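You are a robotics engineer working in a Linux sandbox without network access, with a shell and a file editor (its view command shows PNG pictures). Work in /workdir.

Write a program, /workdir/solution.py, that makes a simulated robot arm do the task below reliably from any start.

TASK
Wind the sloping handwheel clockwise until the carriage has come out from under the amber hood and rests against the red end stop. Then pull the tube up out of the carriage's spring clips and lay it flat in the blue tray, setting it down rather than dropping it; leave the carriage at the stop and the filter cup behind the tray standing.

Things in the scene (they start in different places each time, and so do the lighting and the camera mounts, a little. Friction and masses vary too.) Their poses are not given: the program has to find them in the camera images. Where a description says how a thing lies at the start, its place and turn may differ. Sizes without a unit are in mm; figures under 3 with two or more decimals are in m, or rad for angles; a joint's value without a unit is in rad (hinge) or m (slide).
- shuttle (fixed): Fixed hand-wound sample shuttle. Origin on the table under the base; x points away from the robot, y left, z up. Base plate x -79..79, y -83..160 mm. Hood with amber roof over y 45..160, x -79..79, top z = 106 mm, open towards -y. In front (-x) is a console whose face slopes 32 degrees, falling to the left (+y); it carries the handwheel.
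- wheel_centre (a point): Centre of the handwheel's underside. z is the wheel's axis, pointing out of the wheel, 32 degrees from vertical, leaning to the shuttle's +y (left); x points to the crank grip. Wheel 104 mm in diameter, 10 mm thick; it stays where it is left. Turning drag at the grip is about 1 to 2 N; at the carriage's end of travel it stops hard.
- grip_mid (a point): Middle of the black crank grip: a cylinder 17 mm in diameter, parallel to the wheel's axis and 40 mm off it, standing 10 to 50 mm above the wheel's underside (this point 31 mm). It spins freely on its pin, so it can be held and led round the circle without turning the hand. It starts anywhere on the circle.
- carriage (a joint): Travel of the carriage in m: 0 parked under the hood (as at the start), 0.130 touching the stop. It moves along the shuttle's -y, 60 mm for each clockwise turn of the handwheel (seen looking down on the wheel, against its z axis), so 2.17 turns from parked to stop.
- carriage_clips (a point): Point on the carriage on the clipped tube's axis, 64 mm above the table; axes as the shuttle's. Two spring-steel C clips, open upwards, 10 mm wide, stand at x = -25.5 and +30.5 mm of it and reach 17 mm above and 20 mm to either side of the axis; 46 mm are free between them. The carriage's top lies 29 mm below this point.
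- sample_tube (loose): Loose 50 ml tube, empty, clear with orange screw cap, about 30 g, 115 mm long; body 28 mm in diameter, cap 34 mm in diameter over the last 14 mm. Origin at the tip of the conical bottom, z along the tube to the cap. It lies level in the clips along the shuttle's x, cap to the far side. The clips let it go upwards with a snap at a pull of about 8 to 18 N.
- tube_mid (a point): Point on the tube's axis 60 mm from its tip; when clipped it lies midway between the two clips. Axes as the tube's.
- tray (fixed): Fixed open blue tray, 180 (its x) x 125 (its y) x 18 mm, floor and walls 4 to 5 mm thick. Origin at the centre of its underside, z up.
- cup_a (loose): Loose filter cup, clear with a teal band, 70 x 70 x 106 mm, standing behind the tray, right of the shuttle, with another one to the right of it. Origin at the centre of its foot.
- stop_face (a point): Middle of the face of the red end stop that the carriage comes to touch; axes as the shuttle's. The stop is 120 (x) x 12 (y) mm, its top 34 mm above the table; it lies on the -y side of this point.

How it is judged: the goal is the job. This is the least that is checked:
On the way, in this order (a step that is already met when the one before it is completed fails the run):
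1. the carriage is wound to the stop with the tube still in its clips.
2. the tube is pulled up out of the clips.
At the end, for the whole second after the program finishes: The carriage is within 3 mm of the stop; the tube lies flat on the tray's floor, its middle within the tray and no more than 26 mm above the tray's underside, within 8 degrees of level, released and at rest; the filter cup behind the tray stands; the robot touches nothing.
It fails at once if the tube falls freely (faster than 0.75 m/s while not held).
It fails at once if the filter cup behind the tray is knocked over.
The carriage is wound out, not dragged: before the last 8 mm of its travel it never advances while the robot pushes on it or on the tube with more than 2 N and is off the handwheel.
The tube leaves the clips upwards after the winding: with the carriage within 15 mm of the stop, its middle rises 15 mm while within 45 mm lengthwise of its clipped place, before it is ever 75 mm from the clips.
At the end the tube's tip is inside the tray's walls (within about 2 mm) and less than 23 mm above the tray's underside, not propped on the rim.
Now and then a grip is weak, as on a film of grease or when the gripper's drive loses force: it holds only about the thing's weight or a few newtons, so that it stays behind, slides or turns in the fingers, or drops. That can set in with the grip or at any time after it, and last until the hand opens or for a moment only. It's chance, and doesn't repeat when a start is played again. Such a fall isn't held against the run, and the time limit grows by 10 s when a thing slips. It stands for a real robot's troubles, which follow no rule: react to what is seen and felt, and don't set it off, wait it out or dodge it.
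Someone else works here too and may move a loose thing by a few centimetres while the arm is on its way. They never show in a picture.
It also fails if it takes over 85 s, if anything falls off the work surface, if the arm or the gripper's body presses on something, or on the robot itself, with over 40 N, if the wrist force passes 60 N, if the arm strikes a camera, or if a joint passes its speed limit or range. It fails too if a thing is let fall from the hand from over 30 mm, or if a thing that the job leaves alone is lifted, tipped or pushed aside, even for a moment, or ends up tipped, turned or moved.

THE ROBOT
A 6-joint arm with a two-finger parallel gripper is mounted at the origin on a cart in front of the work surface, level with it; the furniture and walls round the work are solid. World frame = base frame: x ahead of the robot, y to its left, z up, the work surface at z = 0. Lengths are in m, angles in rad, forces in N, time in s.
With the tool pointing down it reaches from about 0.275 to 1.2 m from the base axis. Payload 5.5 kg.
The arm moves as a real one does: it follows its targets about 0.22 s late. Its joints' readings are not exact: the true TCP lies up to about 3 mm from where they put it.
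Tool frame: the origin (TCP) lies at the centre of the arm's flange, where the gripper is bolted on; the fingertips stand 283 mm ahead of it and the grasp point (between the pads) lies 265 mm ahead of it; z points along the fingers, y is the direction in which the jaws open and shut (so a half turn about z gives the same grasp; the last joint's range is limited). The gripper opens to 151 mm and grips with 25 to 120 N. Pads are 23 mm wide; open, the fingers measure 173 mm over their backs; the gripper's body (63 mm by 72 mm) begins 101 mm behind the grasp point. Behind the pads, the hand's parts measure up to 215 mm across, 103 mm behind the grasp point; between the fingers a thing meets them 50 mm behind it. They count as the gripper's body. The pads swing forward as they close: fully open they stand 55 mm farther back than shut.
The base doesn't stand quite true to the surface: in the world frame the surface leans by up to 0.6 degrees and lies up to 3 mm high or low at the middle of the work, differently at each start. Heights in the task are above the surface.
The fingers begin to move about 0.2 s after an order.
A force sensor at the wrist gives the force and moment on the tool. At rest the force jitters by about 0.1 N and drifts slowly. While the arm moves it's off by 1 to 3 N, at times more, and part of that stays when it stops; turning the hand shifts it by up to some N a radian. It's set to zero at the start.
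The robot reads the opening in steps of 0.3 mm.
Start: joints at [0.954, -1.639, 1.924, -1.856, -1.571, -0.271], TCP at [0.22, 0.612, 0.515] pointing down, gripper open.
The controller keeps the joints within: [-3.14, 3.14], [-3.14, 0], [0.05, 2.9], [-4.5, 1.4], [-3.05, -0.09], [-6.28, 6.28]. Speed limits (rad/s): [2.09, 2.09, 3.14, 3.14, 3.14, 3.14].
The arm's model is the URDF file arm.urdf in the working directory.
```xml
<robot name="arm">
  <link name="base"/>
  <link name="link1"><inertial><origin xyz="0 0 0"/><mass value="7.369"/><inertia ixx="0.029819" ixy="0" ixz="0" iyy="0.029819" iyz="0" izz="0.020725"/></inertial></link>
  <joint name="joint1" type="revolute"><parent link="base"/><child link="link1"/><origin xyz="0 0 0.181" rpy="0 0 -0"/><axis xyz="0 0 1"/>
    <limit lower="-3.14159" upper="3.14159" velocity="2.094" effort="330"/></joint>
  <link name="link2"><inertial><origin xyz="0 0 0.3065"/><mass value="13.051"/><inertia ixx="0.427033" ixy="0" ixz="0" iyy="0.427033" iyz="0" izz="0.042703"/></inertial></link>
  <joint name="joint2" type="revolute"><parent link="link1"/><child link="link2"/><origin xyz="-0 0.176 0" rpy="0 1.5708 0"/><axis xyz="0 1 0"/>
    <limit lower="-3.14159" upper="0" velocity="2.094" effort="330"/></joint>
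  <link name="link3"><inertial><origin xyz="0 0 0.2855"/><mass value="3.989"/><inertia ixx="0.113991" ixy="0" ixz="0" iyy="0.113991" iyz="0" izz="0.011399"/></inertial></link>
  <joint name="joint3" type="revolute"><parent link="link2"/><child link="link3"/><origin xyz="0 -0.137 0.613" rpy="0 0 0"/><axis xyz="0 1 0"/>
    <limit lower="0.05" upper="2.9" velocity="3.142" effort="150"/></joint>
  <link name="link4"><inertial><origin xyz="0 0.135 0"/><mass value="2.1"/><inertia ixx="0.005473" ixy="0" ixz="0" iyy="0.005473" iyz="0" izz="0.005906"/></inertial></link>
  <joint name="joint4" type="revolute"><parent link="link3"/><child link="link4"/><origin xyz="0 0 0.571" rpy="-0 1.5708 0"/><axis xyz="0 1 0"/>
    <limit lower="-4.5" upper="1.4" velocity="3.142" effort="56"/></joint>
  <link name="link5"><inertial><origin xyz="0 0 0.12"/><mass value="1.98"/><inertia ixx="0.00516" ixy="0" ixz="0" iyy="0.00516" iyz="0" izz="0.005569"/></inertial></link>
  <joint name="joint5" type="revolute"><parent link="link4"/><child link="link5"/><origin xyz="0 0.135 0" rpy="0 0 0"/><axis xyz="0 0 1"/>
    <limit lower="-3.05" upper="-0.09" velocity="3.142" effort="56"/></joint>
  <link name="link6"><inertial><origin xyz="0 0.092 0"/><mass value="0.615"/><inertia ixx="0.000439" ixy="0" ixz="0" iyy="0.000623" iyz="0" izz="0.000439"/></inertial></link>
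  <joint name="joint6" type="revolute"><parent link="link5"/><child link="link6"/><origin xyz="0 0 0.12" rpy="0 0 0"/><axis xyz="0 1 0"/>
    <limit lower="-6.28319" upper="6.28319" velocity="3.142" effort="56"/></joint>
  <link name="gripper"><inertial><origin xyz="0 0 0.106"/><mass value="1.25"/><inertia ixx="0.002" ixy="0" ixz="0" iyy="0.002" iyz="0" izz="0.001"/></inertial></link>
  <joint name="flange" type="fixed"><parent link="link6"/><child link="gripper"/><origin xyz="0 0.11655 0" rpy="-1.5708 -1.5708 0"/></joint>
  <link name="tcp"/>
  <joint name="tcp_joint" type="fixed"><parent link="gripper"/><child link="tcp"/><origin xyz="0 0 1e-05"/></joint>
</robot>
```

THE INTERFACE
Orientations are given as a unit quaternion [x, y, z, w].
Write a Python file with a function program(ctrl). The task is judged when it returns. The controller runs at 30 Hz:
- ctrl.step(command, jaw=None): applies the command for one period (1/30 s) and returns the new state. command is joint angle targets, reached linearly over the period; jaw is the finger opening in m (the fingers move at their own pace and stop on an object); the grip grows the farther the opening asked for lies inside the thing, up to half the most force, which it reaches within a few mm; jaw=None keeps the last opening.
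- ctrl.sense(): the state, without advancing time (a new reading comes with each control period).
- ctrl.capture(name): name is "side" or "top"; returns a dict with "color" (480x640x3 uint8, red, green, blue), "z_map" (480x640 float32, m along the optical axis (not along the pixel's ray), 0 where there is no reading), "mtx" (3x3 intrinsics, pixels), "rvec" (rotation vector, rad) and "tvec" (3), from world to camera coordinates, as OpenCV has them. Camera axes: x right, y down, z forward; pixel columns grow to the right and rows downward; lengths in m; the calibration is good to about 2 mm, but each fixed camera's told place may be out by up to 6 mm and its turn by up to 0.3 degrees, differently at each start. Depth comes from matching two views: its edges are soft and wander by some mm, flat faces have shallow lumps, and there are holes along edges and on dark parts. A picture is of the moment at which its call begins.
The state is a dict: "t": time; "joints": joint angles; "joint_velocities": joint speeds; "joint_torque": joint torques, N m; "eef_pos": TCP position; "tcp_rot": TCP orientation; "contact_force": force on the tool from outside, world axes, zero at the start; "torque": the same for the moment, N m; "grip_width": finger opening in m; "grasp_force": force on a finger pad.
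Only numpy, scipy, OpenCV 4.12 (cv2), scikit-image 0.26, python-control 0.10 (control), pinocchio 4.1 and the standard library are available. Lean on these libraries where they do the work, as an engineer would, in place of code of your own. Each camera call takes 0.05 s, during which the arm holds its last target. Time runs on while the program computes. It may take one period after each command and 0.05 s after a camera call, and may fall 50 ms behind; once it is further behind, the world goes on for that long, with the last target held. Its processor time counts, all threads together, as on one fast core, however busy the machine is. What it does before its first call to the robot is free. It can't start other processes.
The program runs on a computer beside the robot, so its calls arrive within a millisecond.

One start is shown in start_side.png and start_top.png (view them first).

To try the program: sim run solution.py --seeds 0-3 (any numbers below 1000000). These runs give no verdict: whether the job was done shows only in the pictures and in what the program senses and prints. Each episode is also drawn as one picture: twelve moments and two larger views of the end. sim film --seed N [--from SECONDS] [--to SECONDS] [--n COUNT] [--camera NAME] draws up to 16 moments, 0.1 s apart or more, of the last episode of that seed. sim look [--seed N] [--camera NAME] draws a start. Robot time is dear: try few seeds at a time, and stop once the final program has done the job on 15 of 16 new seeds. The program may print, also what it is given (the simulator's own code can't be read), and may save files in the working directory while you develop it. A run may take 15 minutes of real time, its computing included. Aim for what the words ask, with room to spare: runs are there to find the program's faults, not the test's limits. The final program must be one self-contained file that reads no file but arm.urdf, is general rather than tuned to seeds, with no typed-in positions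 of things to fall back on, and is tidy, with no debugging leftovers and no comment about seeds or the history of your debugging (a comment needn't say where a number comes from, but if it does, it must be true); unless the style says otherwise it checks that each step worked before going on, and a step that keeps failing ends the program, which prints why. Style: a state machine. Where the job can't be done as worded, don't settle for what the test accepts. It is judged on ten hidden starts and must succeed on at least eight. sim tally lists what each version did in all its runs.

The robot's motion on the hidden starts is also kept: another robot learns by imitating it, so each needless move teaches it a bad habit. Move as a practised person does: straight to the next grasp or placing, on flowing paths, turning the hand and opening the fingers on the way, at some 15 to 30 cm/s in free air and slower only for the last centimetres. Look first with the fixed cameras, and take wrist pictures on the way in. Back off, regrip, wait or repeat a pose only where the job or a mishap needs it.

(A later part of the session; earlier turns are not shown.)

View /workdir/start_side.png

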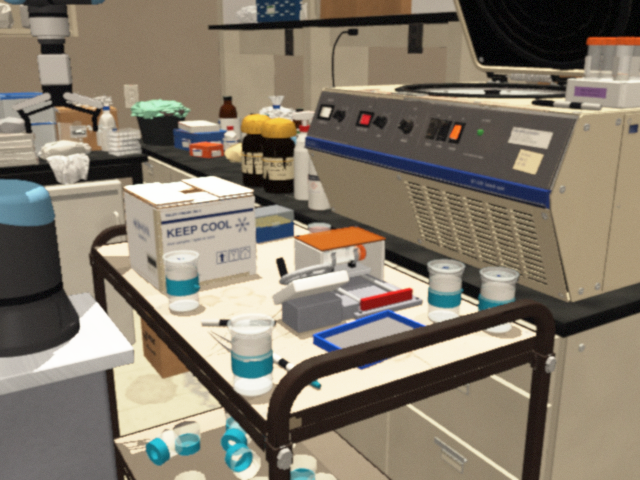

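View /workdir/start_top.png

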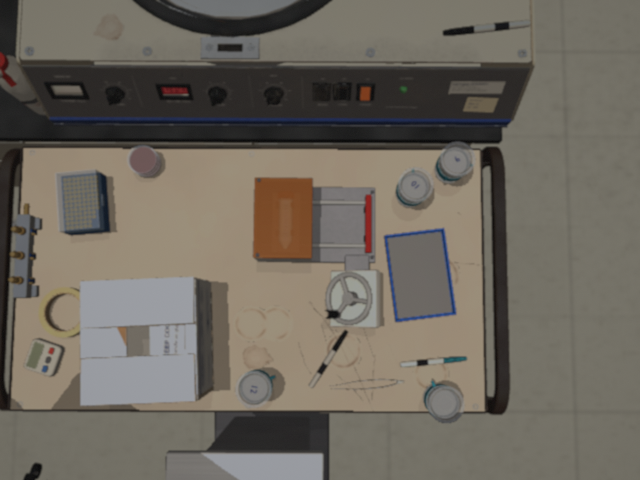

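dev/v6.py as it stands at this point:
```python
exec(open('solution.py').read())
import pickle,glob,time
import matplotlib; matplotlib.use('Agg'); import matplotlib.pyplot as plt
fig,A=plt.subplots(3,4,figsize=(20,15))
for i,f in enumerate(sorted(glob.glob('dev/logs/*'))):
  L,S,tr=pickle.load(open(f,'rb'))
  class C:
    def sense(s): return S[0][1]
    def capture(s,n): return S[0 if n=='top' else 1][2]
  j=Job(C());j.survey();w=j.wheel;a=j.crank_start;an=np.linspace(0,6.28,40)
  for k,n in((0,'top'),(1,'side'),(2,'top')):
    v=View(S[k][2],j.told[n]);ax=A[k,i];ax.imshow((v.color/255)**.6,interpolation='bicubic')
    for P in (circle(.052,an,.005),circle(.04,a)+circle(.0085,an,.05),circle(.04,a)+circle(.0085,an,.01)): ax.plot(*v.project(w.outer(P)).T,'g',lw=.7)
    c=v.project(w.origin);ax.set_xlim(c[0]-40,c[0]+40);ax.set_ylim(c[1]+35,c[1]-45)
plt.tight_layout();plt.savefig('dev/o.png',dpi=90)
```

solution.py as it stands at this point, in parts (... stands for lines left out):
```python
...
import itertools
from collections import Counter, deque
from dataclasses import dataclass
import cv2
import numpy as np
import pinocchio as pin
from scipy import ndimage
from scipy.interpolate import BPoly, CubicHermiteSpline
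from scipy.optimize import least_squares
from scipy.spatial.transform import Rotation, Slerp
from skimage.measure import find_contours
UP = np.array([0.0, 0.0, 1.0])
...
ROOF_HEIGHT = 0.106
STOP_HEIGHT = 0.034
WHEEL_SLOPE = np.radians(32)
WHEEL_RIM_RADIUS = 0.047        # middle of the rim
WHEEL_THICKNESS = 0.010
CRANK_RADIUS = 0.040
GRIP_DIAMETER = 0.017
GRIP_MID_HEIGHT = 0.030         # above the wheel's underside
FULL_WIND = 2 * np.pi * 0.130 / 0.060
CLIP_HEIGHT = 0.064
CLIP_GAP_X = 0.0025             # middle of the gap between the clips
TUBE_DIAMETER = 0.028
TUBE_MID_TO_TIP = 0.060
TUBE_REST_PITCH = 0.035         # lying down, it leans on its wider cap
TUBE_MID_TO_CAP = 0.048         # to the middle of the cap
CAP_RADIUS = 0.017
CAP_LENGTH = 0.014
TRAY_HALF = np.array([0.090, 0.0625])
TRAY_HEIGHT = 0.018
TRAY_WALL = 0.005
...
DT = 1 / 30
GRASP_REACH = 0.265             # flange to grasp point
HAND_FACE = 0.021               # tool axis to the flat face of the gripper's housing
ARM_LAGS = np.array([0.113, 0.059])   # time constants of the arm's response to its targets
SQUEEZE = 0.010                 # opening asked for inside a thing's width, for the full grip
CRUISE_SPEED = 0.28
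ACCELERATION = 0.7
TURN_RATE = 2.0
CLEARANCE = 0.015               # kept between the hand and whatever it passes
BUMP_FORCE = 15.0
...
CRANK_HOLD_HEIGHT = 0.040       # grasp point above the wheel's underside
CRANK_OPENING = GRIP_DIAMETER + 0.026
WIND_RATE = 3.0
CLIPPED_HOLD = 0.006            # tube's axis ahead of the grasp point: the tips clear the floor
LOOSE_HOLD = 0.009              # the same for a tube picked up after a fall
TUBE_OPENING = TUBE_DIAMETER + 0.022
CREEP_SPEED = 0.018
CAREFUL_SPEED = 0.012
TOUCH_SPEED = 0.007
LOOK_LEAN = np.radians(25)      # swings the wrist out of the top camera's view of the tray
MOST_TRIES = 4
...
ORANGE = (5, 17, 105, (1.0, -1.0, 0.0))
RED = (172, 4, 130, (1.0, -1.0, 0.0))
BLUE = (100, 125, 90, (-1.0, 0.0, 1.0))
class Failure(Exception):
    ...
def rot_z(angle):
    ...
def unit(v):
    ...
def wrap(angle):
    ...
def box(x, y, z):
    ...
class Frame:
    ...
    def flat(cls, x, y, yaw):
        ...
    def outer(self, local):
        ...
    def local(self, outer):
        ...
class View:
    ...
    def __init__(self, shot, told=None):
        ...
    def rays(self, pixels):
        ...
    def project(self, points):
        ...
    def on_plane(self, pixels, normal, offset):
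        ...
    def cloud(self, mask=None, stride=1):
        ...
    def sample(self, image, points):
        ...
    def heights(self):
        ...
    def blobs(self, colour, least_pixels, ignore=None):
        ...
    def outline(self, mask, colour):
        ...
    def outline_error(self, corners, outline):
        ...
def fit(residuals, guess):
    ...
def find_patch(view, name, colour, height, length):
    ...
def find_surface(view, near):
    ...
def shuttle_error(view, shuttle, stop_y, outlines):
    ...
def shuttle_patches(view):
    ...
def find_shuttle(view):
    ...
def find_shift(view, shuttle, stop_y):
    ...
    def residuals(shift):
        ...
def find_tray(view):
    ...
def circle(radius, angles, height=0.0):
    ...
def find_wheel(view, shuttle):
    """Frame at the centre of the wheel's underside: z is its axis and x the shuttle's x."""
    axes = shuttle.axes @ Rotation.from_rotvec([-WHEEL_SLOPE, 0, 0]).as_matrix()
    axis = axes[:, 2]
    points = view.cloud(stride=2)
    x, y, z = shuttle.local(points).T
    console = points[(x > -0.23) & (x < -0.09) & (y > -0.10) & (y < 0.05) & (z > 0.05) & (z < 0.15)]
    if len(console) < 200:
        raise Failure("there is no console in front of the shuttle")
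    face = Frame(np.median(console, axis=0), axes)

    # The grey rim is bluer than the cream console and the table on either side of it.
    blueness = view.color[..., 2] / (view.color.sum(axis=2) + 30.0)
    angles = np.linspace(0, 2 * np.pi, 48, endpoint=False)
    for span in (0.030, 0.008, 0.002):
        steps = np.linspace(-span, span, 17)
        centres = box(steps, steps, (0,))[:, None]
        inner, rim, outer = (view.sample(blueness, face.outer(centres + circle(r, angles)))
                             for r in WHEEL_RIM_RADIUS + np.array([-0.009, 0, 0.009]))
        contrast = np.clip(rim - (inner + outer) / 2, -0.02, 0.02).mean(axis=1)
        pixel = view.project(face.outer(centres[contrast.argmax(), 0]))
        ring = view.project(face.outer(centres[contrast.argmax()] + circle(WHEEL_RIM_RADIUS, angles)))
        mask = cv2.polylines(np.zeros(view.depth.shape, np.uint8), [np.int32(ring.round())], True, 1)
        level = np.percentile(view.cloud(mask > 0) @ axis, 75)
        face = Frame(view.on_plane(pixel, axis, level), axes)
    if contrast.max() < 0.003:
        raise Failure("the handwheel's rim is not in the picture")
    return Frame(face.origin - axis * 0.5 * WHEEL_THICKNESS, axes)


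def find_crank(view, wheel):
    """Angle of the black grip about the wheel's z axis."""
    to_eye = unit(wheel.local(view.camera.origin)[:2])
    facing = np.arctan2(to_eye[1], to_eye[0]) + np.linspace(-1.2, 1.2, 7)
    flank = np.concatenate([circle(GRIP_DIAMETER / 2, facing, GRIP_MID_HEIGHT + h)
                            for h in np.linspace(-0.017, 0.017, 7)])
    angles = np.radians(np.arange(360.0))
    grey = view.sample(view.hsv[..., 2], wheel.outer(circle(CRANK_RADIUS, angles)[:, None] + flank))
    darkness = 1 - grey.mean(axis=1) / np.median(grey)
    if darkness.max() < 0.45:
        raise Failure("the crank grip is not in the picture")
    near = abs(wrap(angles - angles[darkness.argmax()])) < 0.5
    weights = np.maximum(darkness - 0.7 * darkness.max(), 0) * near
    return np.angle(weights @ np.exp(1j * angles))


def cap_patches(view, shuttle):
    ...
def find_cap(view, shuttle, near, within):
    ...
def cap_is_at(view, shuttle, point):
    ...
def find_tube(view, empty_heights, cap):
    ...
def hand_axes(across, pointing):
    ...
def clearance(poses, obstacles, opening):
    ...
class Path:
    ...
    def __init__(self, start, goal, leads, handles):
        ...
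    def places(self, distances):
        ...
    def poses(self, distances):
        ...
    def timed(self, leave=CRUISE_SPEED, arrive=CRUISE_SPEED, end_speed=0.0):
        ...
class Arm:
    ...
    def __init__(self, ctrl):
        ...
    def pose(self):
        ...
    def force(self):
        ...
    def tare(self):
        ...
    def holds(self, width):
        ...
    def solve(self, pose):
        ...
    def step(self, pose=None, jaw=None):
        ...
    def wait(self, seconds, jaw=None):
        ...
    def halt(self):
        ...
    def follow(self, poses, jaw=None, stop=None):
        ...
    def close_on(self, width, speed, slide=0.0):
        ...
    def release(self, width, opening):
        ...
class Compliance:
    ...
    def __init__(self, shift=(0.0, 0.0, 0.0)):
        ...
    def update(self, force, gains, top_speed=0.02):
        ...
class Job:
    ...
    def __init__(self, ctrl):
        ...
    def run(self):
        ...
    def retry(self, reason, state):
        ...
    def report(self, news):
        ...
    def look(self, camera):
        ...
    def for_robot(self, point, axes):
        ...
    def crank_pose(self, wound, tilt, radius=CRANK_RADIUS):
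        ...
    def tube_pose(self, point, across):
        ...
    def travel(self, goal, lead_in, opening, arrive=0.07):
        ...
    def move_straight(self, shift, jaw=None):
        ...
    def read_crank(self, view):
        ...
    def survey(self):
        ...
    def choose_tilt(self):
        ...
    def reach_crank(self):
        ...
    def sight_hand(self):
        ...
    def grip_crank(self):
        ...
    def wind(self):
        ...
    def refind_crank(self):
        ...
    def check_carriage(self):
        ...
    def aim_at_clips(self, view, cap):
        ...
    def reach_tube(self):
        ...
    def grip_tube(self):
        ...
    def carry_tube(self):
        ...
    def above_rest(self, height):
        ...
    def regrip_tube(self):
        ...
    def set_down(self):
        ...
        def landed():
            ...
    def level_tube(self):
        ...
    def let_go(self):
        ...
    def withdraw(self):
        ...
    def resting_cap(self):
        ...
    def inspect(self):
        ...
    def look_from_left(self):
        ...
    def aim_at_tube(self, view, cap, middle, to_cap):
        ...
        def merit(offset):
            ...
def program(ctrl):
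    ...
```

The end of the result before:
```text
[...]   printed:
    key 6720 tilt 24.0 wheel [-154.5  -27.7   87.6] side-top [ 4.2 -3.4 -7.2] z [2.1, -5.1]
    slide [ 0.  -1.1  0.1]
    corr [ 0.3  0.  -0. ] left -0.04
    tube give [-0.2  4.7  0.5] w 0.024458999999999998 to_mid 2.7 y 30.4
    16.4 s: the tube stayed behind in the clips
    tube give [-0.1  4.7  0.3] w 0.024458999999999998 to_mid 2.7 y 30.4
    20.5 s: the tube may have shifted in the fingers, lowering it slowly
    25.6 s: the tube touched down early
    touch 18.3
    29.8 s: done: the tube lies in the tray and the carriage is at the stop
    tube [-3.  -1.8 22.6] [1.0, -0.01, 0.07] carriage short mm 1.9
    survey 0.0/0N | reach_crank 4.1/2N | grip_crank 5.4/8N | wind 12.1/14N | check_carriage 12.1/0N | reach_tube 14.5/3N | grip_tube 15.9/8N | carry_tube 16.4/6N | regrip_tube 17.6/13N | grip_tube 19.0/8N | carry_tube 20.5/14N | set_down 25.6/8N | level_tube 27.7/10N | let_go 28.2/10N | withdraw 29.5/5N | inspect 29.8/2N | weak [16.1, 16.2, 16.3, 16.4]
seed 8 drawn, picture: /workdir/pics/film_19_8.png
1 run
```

```bash
cd /workdir; (cat dev/t.py dev/hB.py; cat <<'E'
OFF=[0,-.125,-.004];YAW=.5
_h=hook
def hook(j,c):
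    _h(j,c);rc=j.read_crank;S={'n':0}
    def read(v):
        rc(v);S['n']+=1
        if S['n']==1: j.wound-=.24;j.crank_start-=.24;j.wound=FULL_WIND-.24
    j.read_crank=read
E
) > dev/tD.py; sed -i 's/j.wound-=.24;j.crank_start-=.24;j.wound=FULL_WIND-.24/j.crank_start+=j.wound-FULL_WIND-.24+2*(FULL_WIND-j.wound)*0;j.wound=FULL_WIND-.24/' dev/tD.py; python3 - <<'E'
s=open('/workdir/dev/tD.py').read()
s=s.replace("j.crank_start+=j.wound-FULL_WIND-.24+2*(FULL_WIND-j.wound)*0;j.wound=FULL_WIND-.24","j.wound=FULL_WIND-.21")
open('/workdir/dev/tD.py','w').write(s)
E
sim run dev/tD.py --seeds 2
```

```text
seed 2: ran (43.53 s, 1.41 s of it while the program computed)
  peaks (forces smoothed over 0.04 s; joint_speed as a share of its limit): {'wrist_N': 11.3, 'joint_speed': 0.57}; upsets: ['cup_a was moved 19 mm at 13.9 s']
  printed:
    key 6624 tilt 28.0 wheel [-156.3  -26.8   86.3] side-top [-0.5  8.5 -2.3] z [4.5, 2.2]
    slide [-0.  -4.6  0.7]
    corr [-1.3  0.  -0. ] left 0.01
    tube give [-0.  -0.1  0.3] w 0.024458999999999998 to_mid 1.5 y 30.6
    touch 0.6
    21.6 s: the tube is not in sight
    tube [-529.2  162.9    0. ] [0.0, 0.0, 0.0] carriage short mm 0.1
    24.2 s: the tube is not in the tray
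    tube [  -1.4 -121.9   17. ] [0.88, 0.47, 0.02] carriage short mm 0.1
    tube give [-0.1  0.1  0.2] w 0.024196 to_mid -0.0 y -234.2
    touch 0.8
    35.0 s: the carriage has left the stop
    tube [-0.6  2.6 19.7] [1.0, 0.01, 0.03] carriage short mm 2.0
    slide [-0.  -0.9  0.1]
    corr [0. 0. 0.] left 0.17
    42.0 s: done: the tube lies in the tray and the carriage is at the stop
    tube [-1.   2.6 19.4] [0.99, 0.01, 0.11] carriage short mm 0.1
    survey 0.0/0N | reach_crank 4.1/2N | grip_crank 5.4/7N | wind 12.0/12N | check_carriage 12.0/0N | reach_tube 14.3/2N | grip_tube 15.8/8N | carry_tube 17.6/9N | set_down 19.7/10N | let_go 20.1/11N | withdraw 21.3/3N | inspect 21.6/1N | look_from_left 23.8/3N | inspect 24.2/1N | reach_tube 28.0/3N | grip_tube 29.4/10N | carry_tube 30.9/7N | set_down 32.9/5N | let_go 33.3/7N | withdraw 34.6/3N | inspect 35.0/1N | reach_crank 37.4/3N | grip_crank 38.9/10N | wind 39.8/11N | withdraw 41.6/3N | inspect 42.0/1N | weak []
seed 2 drawn, picture: /workdir/pics/film_20_2.png
1 run
```

View /workdir/pics/film_20_2.png

```bash
cd /workdir; sed -n '/^# -* the job/,$p' solution.py; awk 'length>100' solution.py | wc -l; cat > dev/marg.py <<'E'
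src=open('solution.py').read().replace("    if contrast.max() < 0.003","    print('contrast',contrast.max().round(4),end=' ')\n    if contrast.max() < 0.003").replace("    if darkness.max() < 0.45","    print('dark',darkness.max().round(2),end=' ')\n    if darkness.max() < 0.45")
exec(src)
import pickle,glob
for f in sorted(glob.glob('dev/logs/*')):
  L,S,tr=pickle.load(open(f,'rb'))
  class C:
    def sense(s): return S[0][1]
    def capture(s,n): return S[0 if n=='top' else 1][2]
  j=Job(C());j.survey();v=View(S[0][2],j.told['top'])
  for P in (j.shuttle.outer(box((0,),(.1,.14),(.106,))),j.shuttle.outer(np.array([[0,-.068,.034]])),j.tray.outer(np.array([[.0875,0,.018],[0,.06,.018]])),j.tray.outer(np.array([[0,-.1,0]]))):
    print([[int(v.sample(v.hsv[...,k],p[None])[0]) for k in range(3)] for p in P],end=' ')
  print()
E
python3 dev/marg.py
```

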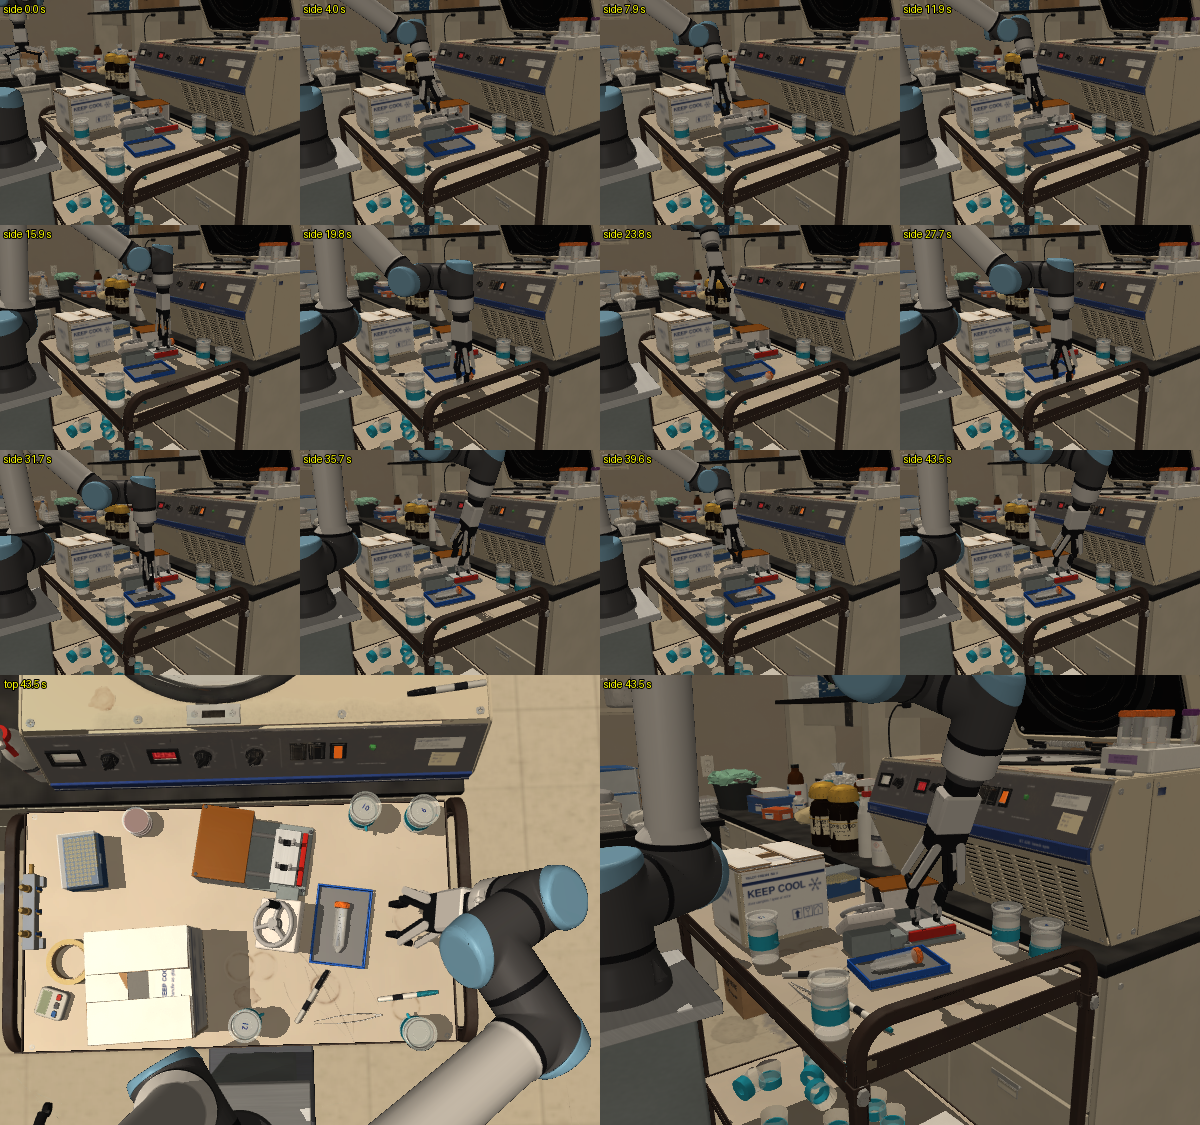

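```text
# ---------------------------------------------------------------------------- the job

class Job:
    """The state machine: each state is a method that returns the next one, or None when done."""

    def __init__(self, ctrl):
        self.ctrl, self.arm = ctrl, Arm(ctrl)
        self.setbacks = Counter()
        self.wound = 0.0            # clockwise angle of the crank from its start
        self.lead_out = 0.0         # straight way back that frees the fingers from where they are
        self.tube_clipped = True

    def run(self):
        state = self.survey
        while state is not None:
            state = state()

    def retry(self, reason, state):
        self.setbacks[reason] += 1
        if self.setbacks[reason] >= MOST_TRIES:
            raise Failure(f"{reason}, {MOST_TRIES} times")
        self.report(reason)
        return state

    def report(self, news):
        print(f"{self.arm.state['t']:.1f} s: {news}")

    # -- helpers

    def look(self, camera):
        return View(self.ctrl.capture(camera), self.told[camera])

    def for_robot(self, point, axes):
        return Frame(self.table.outer(point), self.table.axes @ axes)

    def crank_pose(self, wound, tilt, radius=CRANK_RADIUS):
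        """Hand on the grip, its jaws level and its fingers `tilt` from vertical."""
        lean = self.shuttle.axes @ Rotation.from_rotvec([-tilt, 0, 0]).as_matrix()
        point = self.wheel.outer(circle(radius, self.crank_start - wound, CRANK_HOLD_HEIGHT))
        return self.for_robot(point, hand_axes(lean[:, 1], -lean[:, 2]))

    def tube_pose(self, point, across):
        """Hand from above on the point of a tube's axis that runs along `across`."""
        pointing = unit(across * across[2] - UP)
        return self.for_robot(point - self.hold * pointing, hand_axes(across, pointing))

    def travel(self, goal, lead_in, opening, arrive=0.07):
        """Take the empty hand to `goal` over the lowest arch that clears everything."""
        start = self.arm.target
        out, back = -start.axes[:, 2], -goal.axes[:, 2]
        ahead = (goal.origin - start.origin) * [1, 1, 0] / 3
        obstacles = self.table.outer(self.obstacles)
        paths = []
        for rise in np.arange(0.05, 0.30, 0.025):
            handles = (out * rise if self.lead_out else ahead + UP * rise / 4,
                       back * rise if lead_in else -ahead)
            path = Path(start, goal, (out * self.lead_out, back * lead_in), handles)
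            room = clearance(path.poses(np.linspace(*path.arch, 30)[1:-1]), obstacles, opening)
            paths.append((room, path))
            if room >= CLEARANCE:
                break
        most = max(room for room, _ in paths)
        if most == 0:
            raise Failure("there is no free way for the hand")
        path = next(path for room, path in paths if room >= min(0.8 * most, CLEARANCE))
        arrived = self.arm.follow(path.timed(arrive=arrive) + [goal] * 5, opening)
        self.lead_out = 0.0 if arrived and not lead_in else 0.035
        return arrived

    def move_straight(self, shift, jaw=None):
        start = self.arm.target
        poses = [Frame(start.origin + shift * u * u * (3 - 2 * u), start.axes)
                 for u in np.linspace(0, 1, round((0.3 + np.linalg.norm(shift) / 0.12) / DT))]
        return self.arm.follow(poses + poses[-1:] * 6, jaw, lambda: np.linalg.norm(self.arm.force) > 30)

    def read_crank(self, view):
        seen = self.crank_start - find_crank(view, self.wheel)
        self.wound += wrap(seen - self.wound)

    # -- states

    def survey(self):
        shots = {name: self.ctrl.capture(name) for name in ("top", "side")}
        _, near = find_patch(View(shots["top"]), "red stop", RED, STOP_HEIGHT - 0.010, 0.120)
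        self.told = {name: find_surface(View(shot), near) for name, shot in shots.items()}
        top = View(shots["top"], self.told["top"])
        self.shuttle, self.stop_y = find_shuttle(top)
        self.tray = find_tray(top)
        self.wheel = find_wheel(top, self.shuttle)
        self.crank_start = find_crank(top, self.wheel)
        self.empty_heights = top.heights()

        # The two cameras err independently, so the shuttle is taken midway between their answers.
        # Its height is known better from the base standing nearly level with the surface.
        side = self.told["side"]
        shift = find_shift(View(shots["side"], side), self.shuttle, self.stop_y)
        self.told["side"] = Frame(side.outer(shift), side.axes)
        place = np.mean([f.outer(self.shuttle.origin) for f in self.told.values()], axis=0)
        axes = Rotation.from_matrix([f.axes for f in self.told.values()]).mean().as_matrix()
        self.table = Frame(place * [1, 1, 0.35] - axes @ self.shuttle.origin, axes)

        points = top.cloud(stride=3)
        on_wheel = self.wheel.local(points)
        grip = (np.hypot(*on_wheel[:, :2].T) < 0.06) & (on_wheel[:, 2] > WHEEL_THICKNESS)
        self.obstacles = points[(points[:, 2] > 0.05) & ~grip]
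        self.tilt = self.choose_tilt()
        return self.reach_crank

    def choose_tilt(self):
        """Along the wheel's axis if there is room all round the circle, else more upright."""
        tall = self.table.outer(self.obstacles[self.obstacles[:, 2] > ROOF_HEIGHT + 0.02])
        for tilt in np.linspace(WHEEL_SLOPE, 0, 9):
            poses = [self.crank_pose(a, tilt) for a in np.radians(np.arange(0, 360, 30))]
            if clearance(poses, tall, CRANK_OPENING) >= CLEARANCE:
                return tilt
        raise Failure("there is no room for the hand to wind the wheel")

    def reach_crank(self):
        if not self.travel(self.crank_pose(self.wound, self.tilt), 0.045, CRANK_OPENING):
            return self.retry("the hand bumped on its way to the crank", self.refind_crank)
        return self.grip_crank

    def sight_hand(self):
        """How far along its own x the top camera sees the hand from where the joints put it."""
        x, y, z = self.arm.pose.local(self.table.outer(self.look("top").cloud())).T
        face = (abs(x + HAND_FACE) < 0.015) & (abs(y) < 0.018) & (abs(z + 0.195) < 0.022)
        return np.median(x[face]) + HAND_FACE if face.sum() >= 60 else 0.0

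    def grip_crank(self):
        slide = -self.sight_hand()
        self.table.origin = self.table.origin + slide * self.arm.target.axes[:, 0] * [1, 1, 0.3]
        if not self.arm.close_on(GRIP_DIAMETER, 0.030, slide):
            return self.retry("the fingers got no firm hold of the crank", self.refind_crank)
        return self.wind

    def wind(self):
        """Lead the grip round, yielding along the crank's arm, until the stop is felt."""
        arm = self.arm
        wheel = self.for_robot(self.wheel.origin, self.wheel.axes)
        nominal = self.crank_pose(self.wound, self.tilt)
        give = Compliance((arm.target.origin - nominal.origin) @ wheel.axes)
        led, rate, last_turn = self.wound, 0.0, []
        while True:
            x, y, _ = wheel.local(arm.pose.origin) - give.shift
            self.wound += wrap(self.crank_start - np.arctan2(y, x) - self.wound)
            outward = circle(1, self.crank_start - self.wound)
            force = arm.force @ wheel.axes
            radial, resistance = force @ outward, force @ np.cross(UP, outward)
            left = FULL_WIND - self.wound
            if resistance > 7 and left < 0.25:
                break
            trouble = ("the crank slipped out of the fingers" if not arm.holds(GRIP_DIAMETER)
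                       else "the crank binds" if np.linalg.norm(force) > 30
                       else "the stop was not felt" if left < -0.3 else None)
            if trouble:
                arm.halt()
                return self.retry(trouble, self.refind_crank)
            if 0.3 < left < 0.3 + 2 * np.pi:
                last_turn.append(give.shift)

            braking = np.sqrt(0.35 ** 2 + 2 * 3.5 * max(FULL_WIND - led - 0.2, 0))
            wanted = min(WIND_RATE / (1 + (radial / 15) ** 2), braking)
            rate = min(wanted, rate + 3.0 * DT)
            led += rate * DT
            # The arm's lag shrinks a fast circle, so a wider one is asked for.
            pose = self.crank_pose(led, self.tilt, CRANK_RADIUS * np.hypot(1, rate * ARM_LAGS).prod())
            shift = give.update(radial * outward + force[2] * UP, (1.0, 1.0, 0.15))
            arm.step(Frame(pose.origin + wheel.axes @ shift, pose.axes))
        arm.halt()
        if len(last_turn) * DT > 2 * np.pi / WIND_RATE:
            # The pads centre the grip along the wheel's x, so that much of the shift is camera error.
            self.table.origin = self.table.origin + wheel.axes[:, 0] * np.mean(last_turn, axis=0)[0]
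        arm.release(GRIP_DIAMETER, CRANK_OPENING)
        return self.check_carriage if self.tube_clipped else self.withdraw

    def refind_crank(self):
        """Let go, back off and see where the wheel has been left."""
        self.arm.release(GRIP_DIAMETER, CRANK_OPENING)
        self.move_straight(-0.07 * self.arm.target.axes[:, 2])
        self.lead_out = 0.0
        self.read_crank(self.look("top"))
        if self.wound < FULL_WIND - 0.1:
            return self.reach_crank
        return self.check_carriage if self.tube_clipped else self.withdraw

    def check_carriage(self):
        view = self.look("top")
        near = self.shuttle.outer([CLIP_GAP_X + TUBE_MID_TO_CAP, self.stop_y + 0.03, CLIP_HEIGHT])
        cap = find_cap(view, self.shuttle, near, 0.035)
        if cap is None or abs(cap[2] - CLIP_HEIGHT) > 0.015:
            return self.retry("the tube is not seen beside the stop", self.withdraw)
        self.aim_at_clips(view, cap)
        return self.reach_tube

    def aim_at_clips(self, view, cap):
        x, y, _ = self.shuttle.local(view.on_plane(view.project(cap), UP, CLIP_HEIGHT))
        # A hair towards the stop, so that the first pad to touch doesn't push the carriage off it.
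        self.grasp = self.shuttle.outer([CLIP_GAP_X, y - 0.0015, CLIP_HEIGHT])
        self.to_cap, self.hold = self.shuttle.axes[:, 0], CLIPPED_HOLD
        self.to_middle = x - TUBE_MID_TO_CAP - CLIP_GAP_X

    def reach_tube(self):
        self.cap_side = np.copysign(1, self.to_cap[0])
        goal = self.tube_pose(self.grasp, self.cap_side * self.to_cap)
        arrive = 0.07 if self.tube_clipped else CREEP_SPEED
        if not self.travel(goal, max(0.045, 0.09 - self.grasp[2]), TUBE_OPENING, arrive):
            return self.retry("the hand bumped on its way to the tube", self.withdraw)
        return self.grip_tube

    def grip_tube(self):
        if not self.arm.close_on(TUBE_DIAMETER, 0.020):
            return self.retry("the fingers got no firm hold of the tube", self.regrip_tube)
        return self.carry_tube

    def carry_tube(self):
        """Straight up out of the clips and over the cups and the console, to above the tray."""
        arm, start = self.arm, self.arm.target
        along = self.tray.axes[:, 0] * np.sign(self.tray.axes[:, 0] @ self.to_cap)
        to_cap = unit(along + TUBE_REST_PITCH * UP)
        lying = self.tray.outer(UP * (TRAY_WALL + (CAP_RADIUS + TUBE_DIAMETER / 2) / 2))
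        self.rest = self.tube_pose(lying - self.to_middle * to_cap, self.cap_side * to_cap)
        goal = self.above_rest(0.017)
        leads = [UP * max(0.095 - pose.origin[2], 0.028) for pose in (start, goal)]
        path = Path(start, goal, leads, [UP * 0.085] * 2)
        poses = path.timed(leave=0.04, arrive=0.06, end_speed=CREEP_SPEED)
        over_tray = max(i for i, pose in enumerate(poses) if pose.origin[2] > goal.origin[2] + 0.055)
        self.descent = poses[over_tray:]
        height, lifted, slid = start.origin[2], 0.0, 0.0
        for pose in poses[:over_tray]:
            arm.step(pose)
            rise, height = arm.pose.origin[2] - height, arm.pose.origin[2]
            if self.tube_clipped and lifted < 0.005 and arm.state["grasp_force"] < 20:
                slid += rise
            else:
                lifted += rise
            if slid > 0.006:
                return self.retry("the tube stayed behind in the clips", self.regrip_tube)
            if not arm.holds(TUBE_DIAMETER):
                return self.retry("the tube slipped out of the fingers", self.regrip_tube)
            if np.linalg.norm(arm.force) > 35:
                arm.halt()
                raise Failure("the tube is stuck")
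        self.tube_clipped = False
        return self.set_down

    def above_rest(self, height):
        return Frame(self.rest.origin + height * UP, self.rest.axes)

    def regrip_tube(self):
        """Go back down if the tube is still in the clips; else look for it."""
        self.arm.release(TUBE_DIAMETER, TUBE_OPENING)
        cap = self.grasp + self.to_cap * (self.to_middle + TUBE_MID_TO_CAP)
        if not (self.tube_clipped and cap_is_at(self.look("side"), self.shuttle, cap)):
            return self.withdraw
        way = self.tube_pose(self.grasp, self.cap_side * self.to_cap).origin - self.arm.target.origin
        if np.hypot(*way[:2]) > 0.006:
            self.lead_out = 0.0
            return self.reach_tube
        return self.grip_tube if self.move_straight(way) else self.withdraw

    def set_down(self):
        """Lower the tube until the floor is felt; slowly if it has shifted in the fingers."""
        arm = self.arm
        cap = arm.pose.outer([self.cap_side * (self.to_middle + TUBE_MID_TO_CAP), 0, self.hold])
        if cap_is_at(self.look("side"), self.shuttle, self.table.local(cap)):
            poses, speed = self.descent[1:], CREEP_SPEED    # the picture took the time of one pose
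        else:
            self.report("the tube may have shifted in the fingers, lowering it slowly")
            poses, speed = self.descent[:1], CAREFUL_SPEED
        offset = poses[-1].origin - self.rest.origin
        while offset[2] > -0.010:
            offset = offset * [0.85, 0.85, 1] - UP * DT * (speed if offset[2] > 0.0035 else TOUCH_SPEED)
            poses.append(Frame(self.rest.origin + offset, self.rest.axes))
        lift = deque(maxlen=12)

        def landed():
            lift.append(arm.force[2])
            return not arm.holds(TUBE_DIAMETER) or lift[-1] - np.median(lift) > 3.5

        if arm.follow(poses, stop=landed):
            raise Failure("the tray's floor is not felt under the tube")
        if not arm.holds(TUBE_DIAMETER):
            return self.retry("the tube slipped out of the fingers", self.let_go)
        arm.zero = arm.zero + UP * np.median(lift)
        if arm.pose.origin[2] > self.rest.origin[2] + 0.006:
            return self.retry("the tube touched down early", self.level_tube)
        return self.let_go

    def level_tube(self):
        """The tube has turned or slid in the fingers: hold it lightly and let the floor lay it flat."""
        arm = self.arm
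        arm.wait(0.4, TUBE_DIAMETER - 0.0005)
        height, give = arm.target.origin[2] - self.rest.origin[2], Compliance()
        while height > -0.008 and arm.force[2] < (12 if height > 0.002 else 5):
            height -= DT * (CAREFUL_SPEED if arm.force[2] < 4 else TOUCH_SPEED / 2)
            aside = np.clip(give.update(arm.force @ self.rest.axes, (3.0, 0, 0)), -0.02, 0.02)
            arm.step(Frame(self.above_rest(height).outer(aside), self.rest.axes))
        arm.halt()
        return self.let_go

    def let_go(self):
        self.arm.release(TUBE_DIAMETER, TUBE_OPENING)
        return self.withdraw

    def withdraw(self):
        """Up and away to the right of the tray, which uncovers the work for the top camera."""
        across = unit(self.arm.target.axes[:, 0] * [1, 1, 0])
        lean = Rotation.from_rotvec([LOOK_LEAN, 0, 0]).as_matrix()
        goal = Frame(self.table.outer(self.tray.origin + [0, -0.10, 0.18]), lean @ hand_axes(across, -UP))
        self.lead_out = max(0.075 - self.arm.target.origin[2], 0.03)
        if not self.travel(goal, 0.0, TUBE_OPENING, arrive=CRUISE_SPEED):
            return self.retry("the hand bumped while withdrawing", self.withdraw)
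        return self.inspect

    def resting_cap(self):
        """A top view once the cap has stopped moving, and the cap in it (None if it isn't seen)."""
        before = None
        for _ in range(30):
            view = self.look("top")
            cap = find_cap(view, self.shuttle, self.tray.origin, 0.45)
            if cap is None:
                return view, None
            pixel = view.project(cap)
            if before is not None and np.linalg.norm(pixel - before) < 0.4:
                return view, cap
            before = pixel
            self.arm.wait(0.3)
        raise Failure("the tube does not come to rest")

    def inspect(self):
        """See what is left to do."""
        view, cap = self.resting_cap()
        tube = None if cap is None else find_tube(view, self.empty_heights, cap)
        if tube is None:
            on_right = self.table.local(self.arm.target.origin)[1] < self.tray.origin[1]
            return self.retry("the tube is not in sight", self.look_from_left if on_right else self.withdraw)
        middle, to_cap = tube
        ends = self.tray.local([middle - TUBE_MID_TO_TIP * to_cap, cap])
        in_tray = np.all(abs(ends[:, :2]) < TRAY_HALF - TRAY_WALL - 0.002) and middle[2] < 0.03
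        if not in_tray:
            self.aim_at_tube(view, cap, middle, to_cap)
            return self.retry("the tube is not in the tray", self.reach_tube)
        self.tube_clipped = False
        self.read_crank(view)
        if self.wound < FULL_WIND - 0.2:
            return self.retry("the carriage has left the stop", self.reach_crank)
        self.report("done: the tube lies in the tray and the carriage is at the stop")
        return None

    def look_from_left(self):
        """Swing the arm to the other side, in case it hides the tube."""
        goal = self.crank_pose(0.0, self.tilt, radius=0.0)
        goal.origin = goal.origin + 0.15 * UP + 0.08 * self.shuttle.axes[:, 1]
        if not self.travel(goal, 0.0, TUBE_OPENING, arrive=CRUISE_SPEED):
            return self.retry("the hand bumped while withdrawing", self.withdraw)
        return self.inspect

    def aim_at_tube(self, view, cap, middle, to_cap):
        """Choose the place along a loose tube where the fingers have most room."""
        local = self.shuttle.local(middle)
        self.tube_clipped = (abs(local[2] - CLIP_HEIGHT) < 0.008 and abs(local[0]) < 0.03
                             and 0.02 < local[1] - self.stop_y < 0.045
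                             and to_cap @ self.shuttle.axes[:, 0] > 0.98)
        if self.tube_clipped:
            self.aim_at_clips(view, cap)
            return
        if abs(to_cap[2]) > 0.6:
            raise Failure("the tube leans too steeply to be picked up")
        self.hold = LOOSE_HOLD
        points = view.cloud() - middle
        off_axis = np.linalg.norm(np.cross(points, to_cap), axis=1)
        around = points[(off_axis > CAP_RADIUS + 0.003) & (np.linalg.norm(points, axis=1) < 0.15)]
        around = self.table.outer(around + middle)

        def merit(offset):
            pose = self.tube_pose(middle + offset * to_cap, to_cap)
            return min(clearance([pose], around, TUBE_OPENING), 0.003) - 0.05 * abs(offset)

        offset = max(np.linspace(-0.024, 0.024, 9), key=merit)
        self.grasp, self.to_cap, self.to_middle = middle + offset * to_cap, to_cap, -offset


def program(ctrl):
    cv2.setNumThreads(1)
    try:
        Job(ctrl).run()
    except Failure as failure:
        print(f"stopped: {failure}")
16
contrast 0.014 dark 0.65 [[13, 113, 145], [13, 140, 134]] [[1, 189, 129]] [[111, 136, 111], [110, 136, 112]] [[16, 52, 151]] 
contrast 0.012 dark 0.47 [[12, 117, 133], [12, 141, 124]] [[1, 166, 131]] [[112, 108, 111], [112, 114, 112]] [[23, 31, 138]] 
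contrast 0.0125 dark 0.59 [[13, 143, 122], [12, 172, 111]] [[1, 192, 113]] [[110, 129, 103], [109, 161, 118]] [[17, 66, 149]] 
contrast 0.0085 dark 0.63 [[12, 118, 140], [12, 162, 123]] [[0, 195, 138]] [[109, 128, 120], [110, 161, 124]] [[25, 46, 156]] 
contrast 0.009 dark 0.58 [[13, 105, 154], [13, 135, 139]] [[1, 190, 131]] [[110, 125, 113], [111, 106, 104]] [[15, 48, 148]] 
contrast 0.0162 dark 0.69 [[12, 123, 154], [12, 159, 142]] [[1, 196, 162]] [[110, 128, 121], [109, 158, 137]] [[28, 37, 165]] 
contrast 0.0054 dark 0.62 [[13, 117, 130], [12, 153, 117]] [[0, 194, 131]] [[114, 120, 104], [110, 163, 110]] [[17, 52, 139]] 
contrast 0.0093 dark 0.65 [[13, 142, 125], [12, 171, 118]] [[1, 194, 152]] [[112, 120, 115], [111, 137, 72]] [[17, 58, 160]] 
contrast 0.0186 dark 0.65 [[13, 128, 158], [13, 160, 146]] [[1, 194, 159]] [[109, 104, 114], [110, 125, 110]] [[23, 55, 161]]
```

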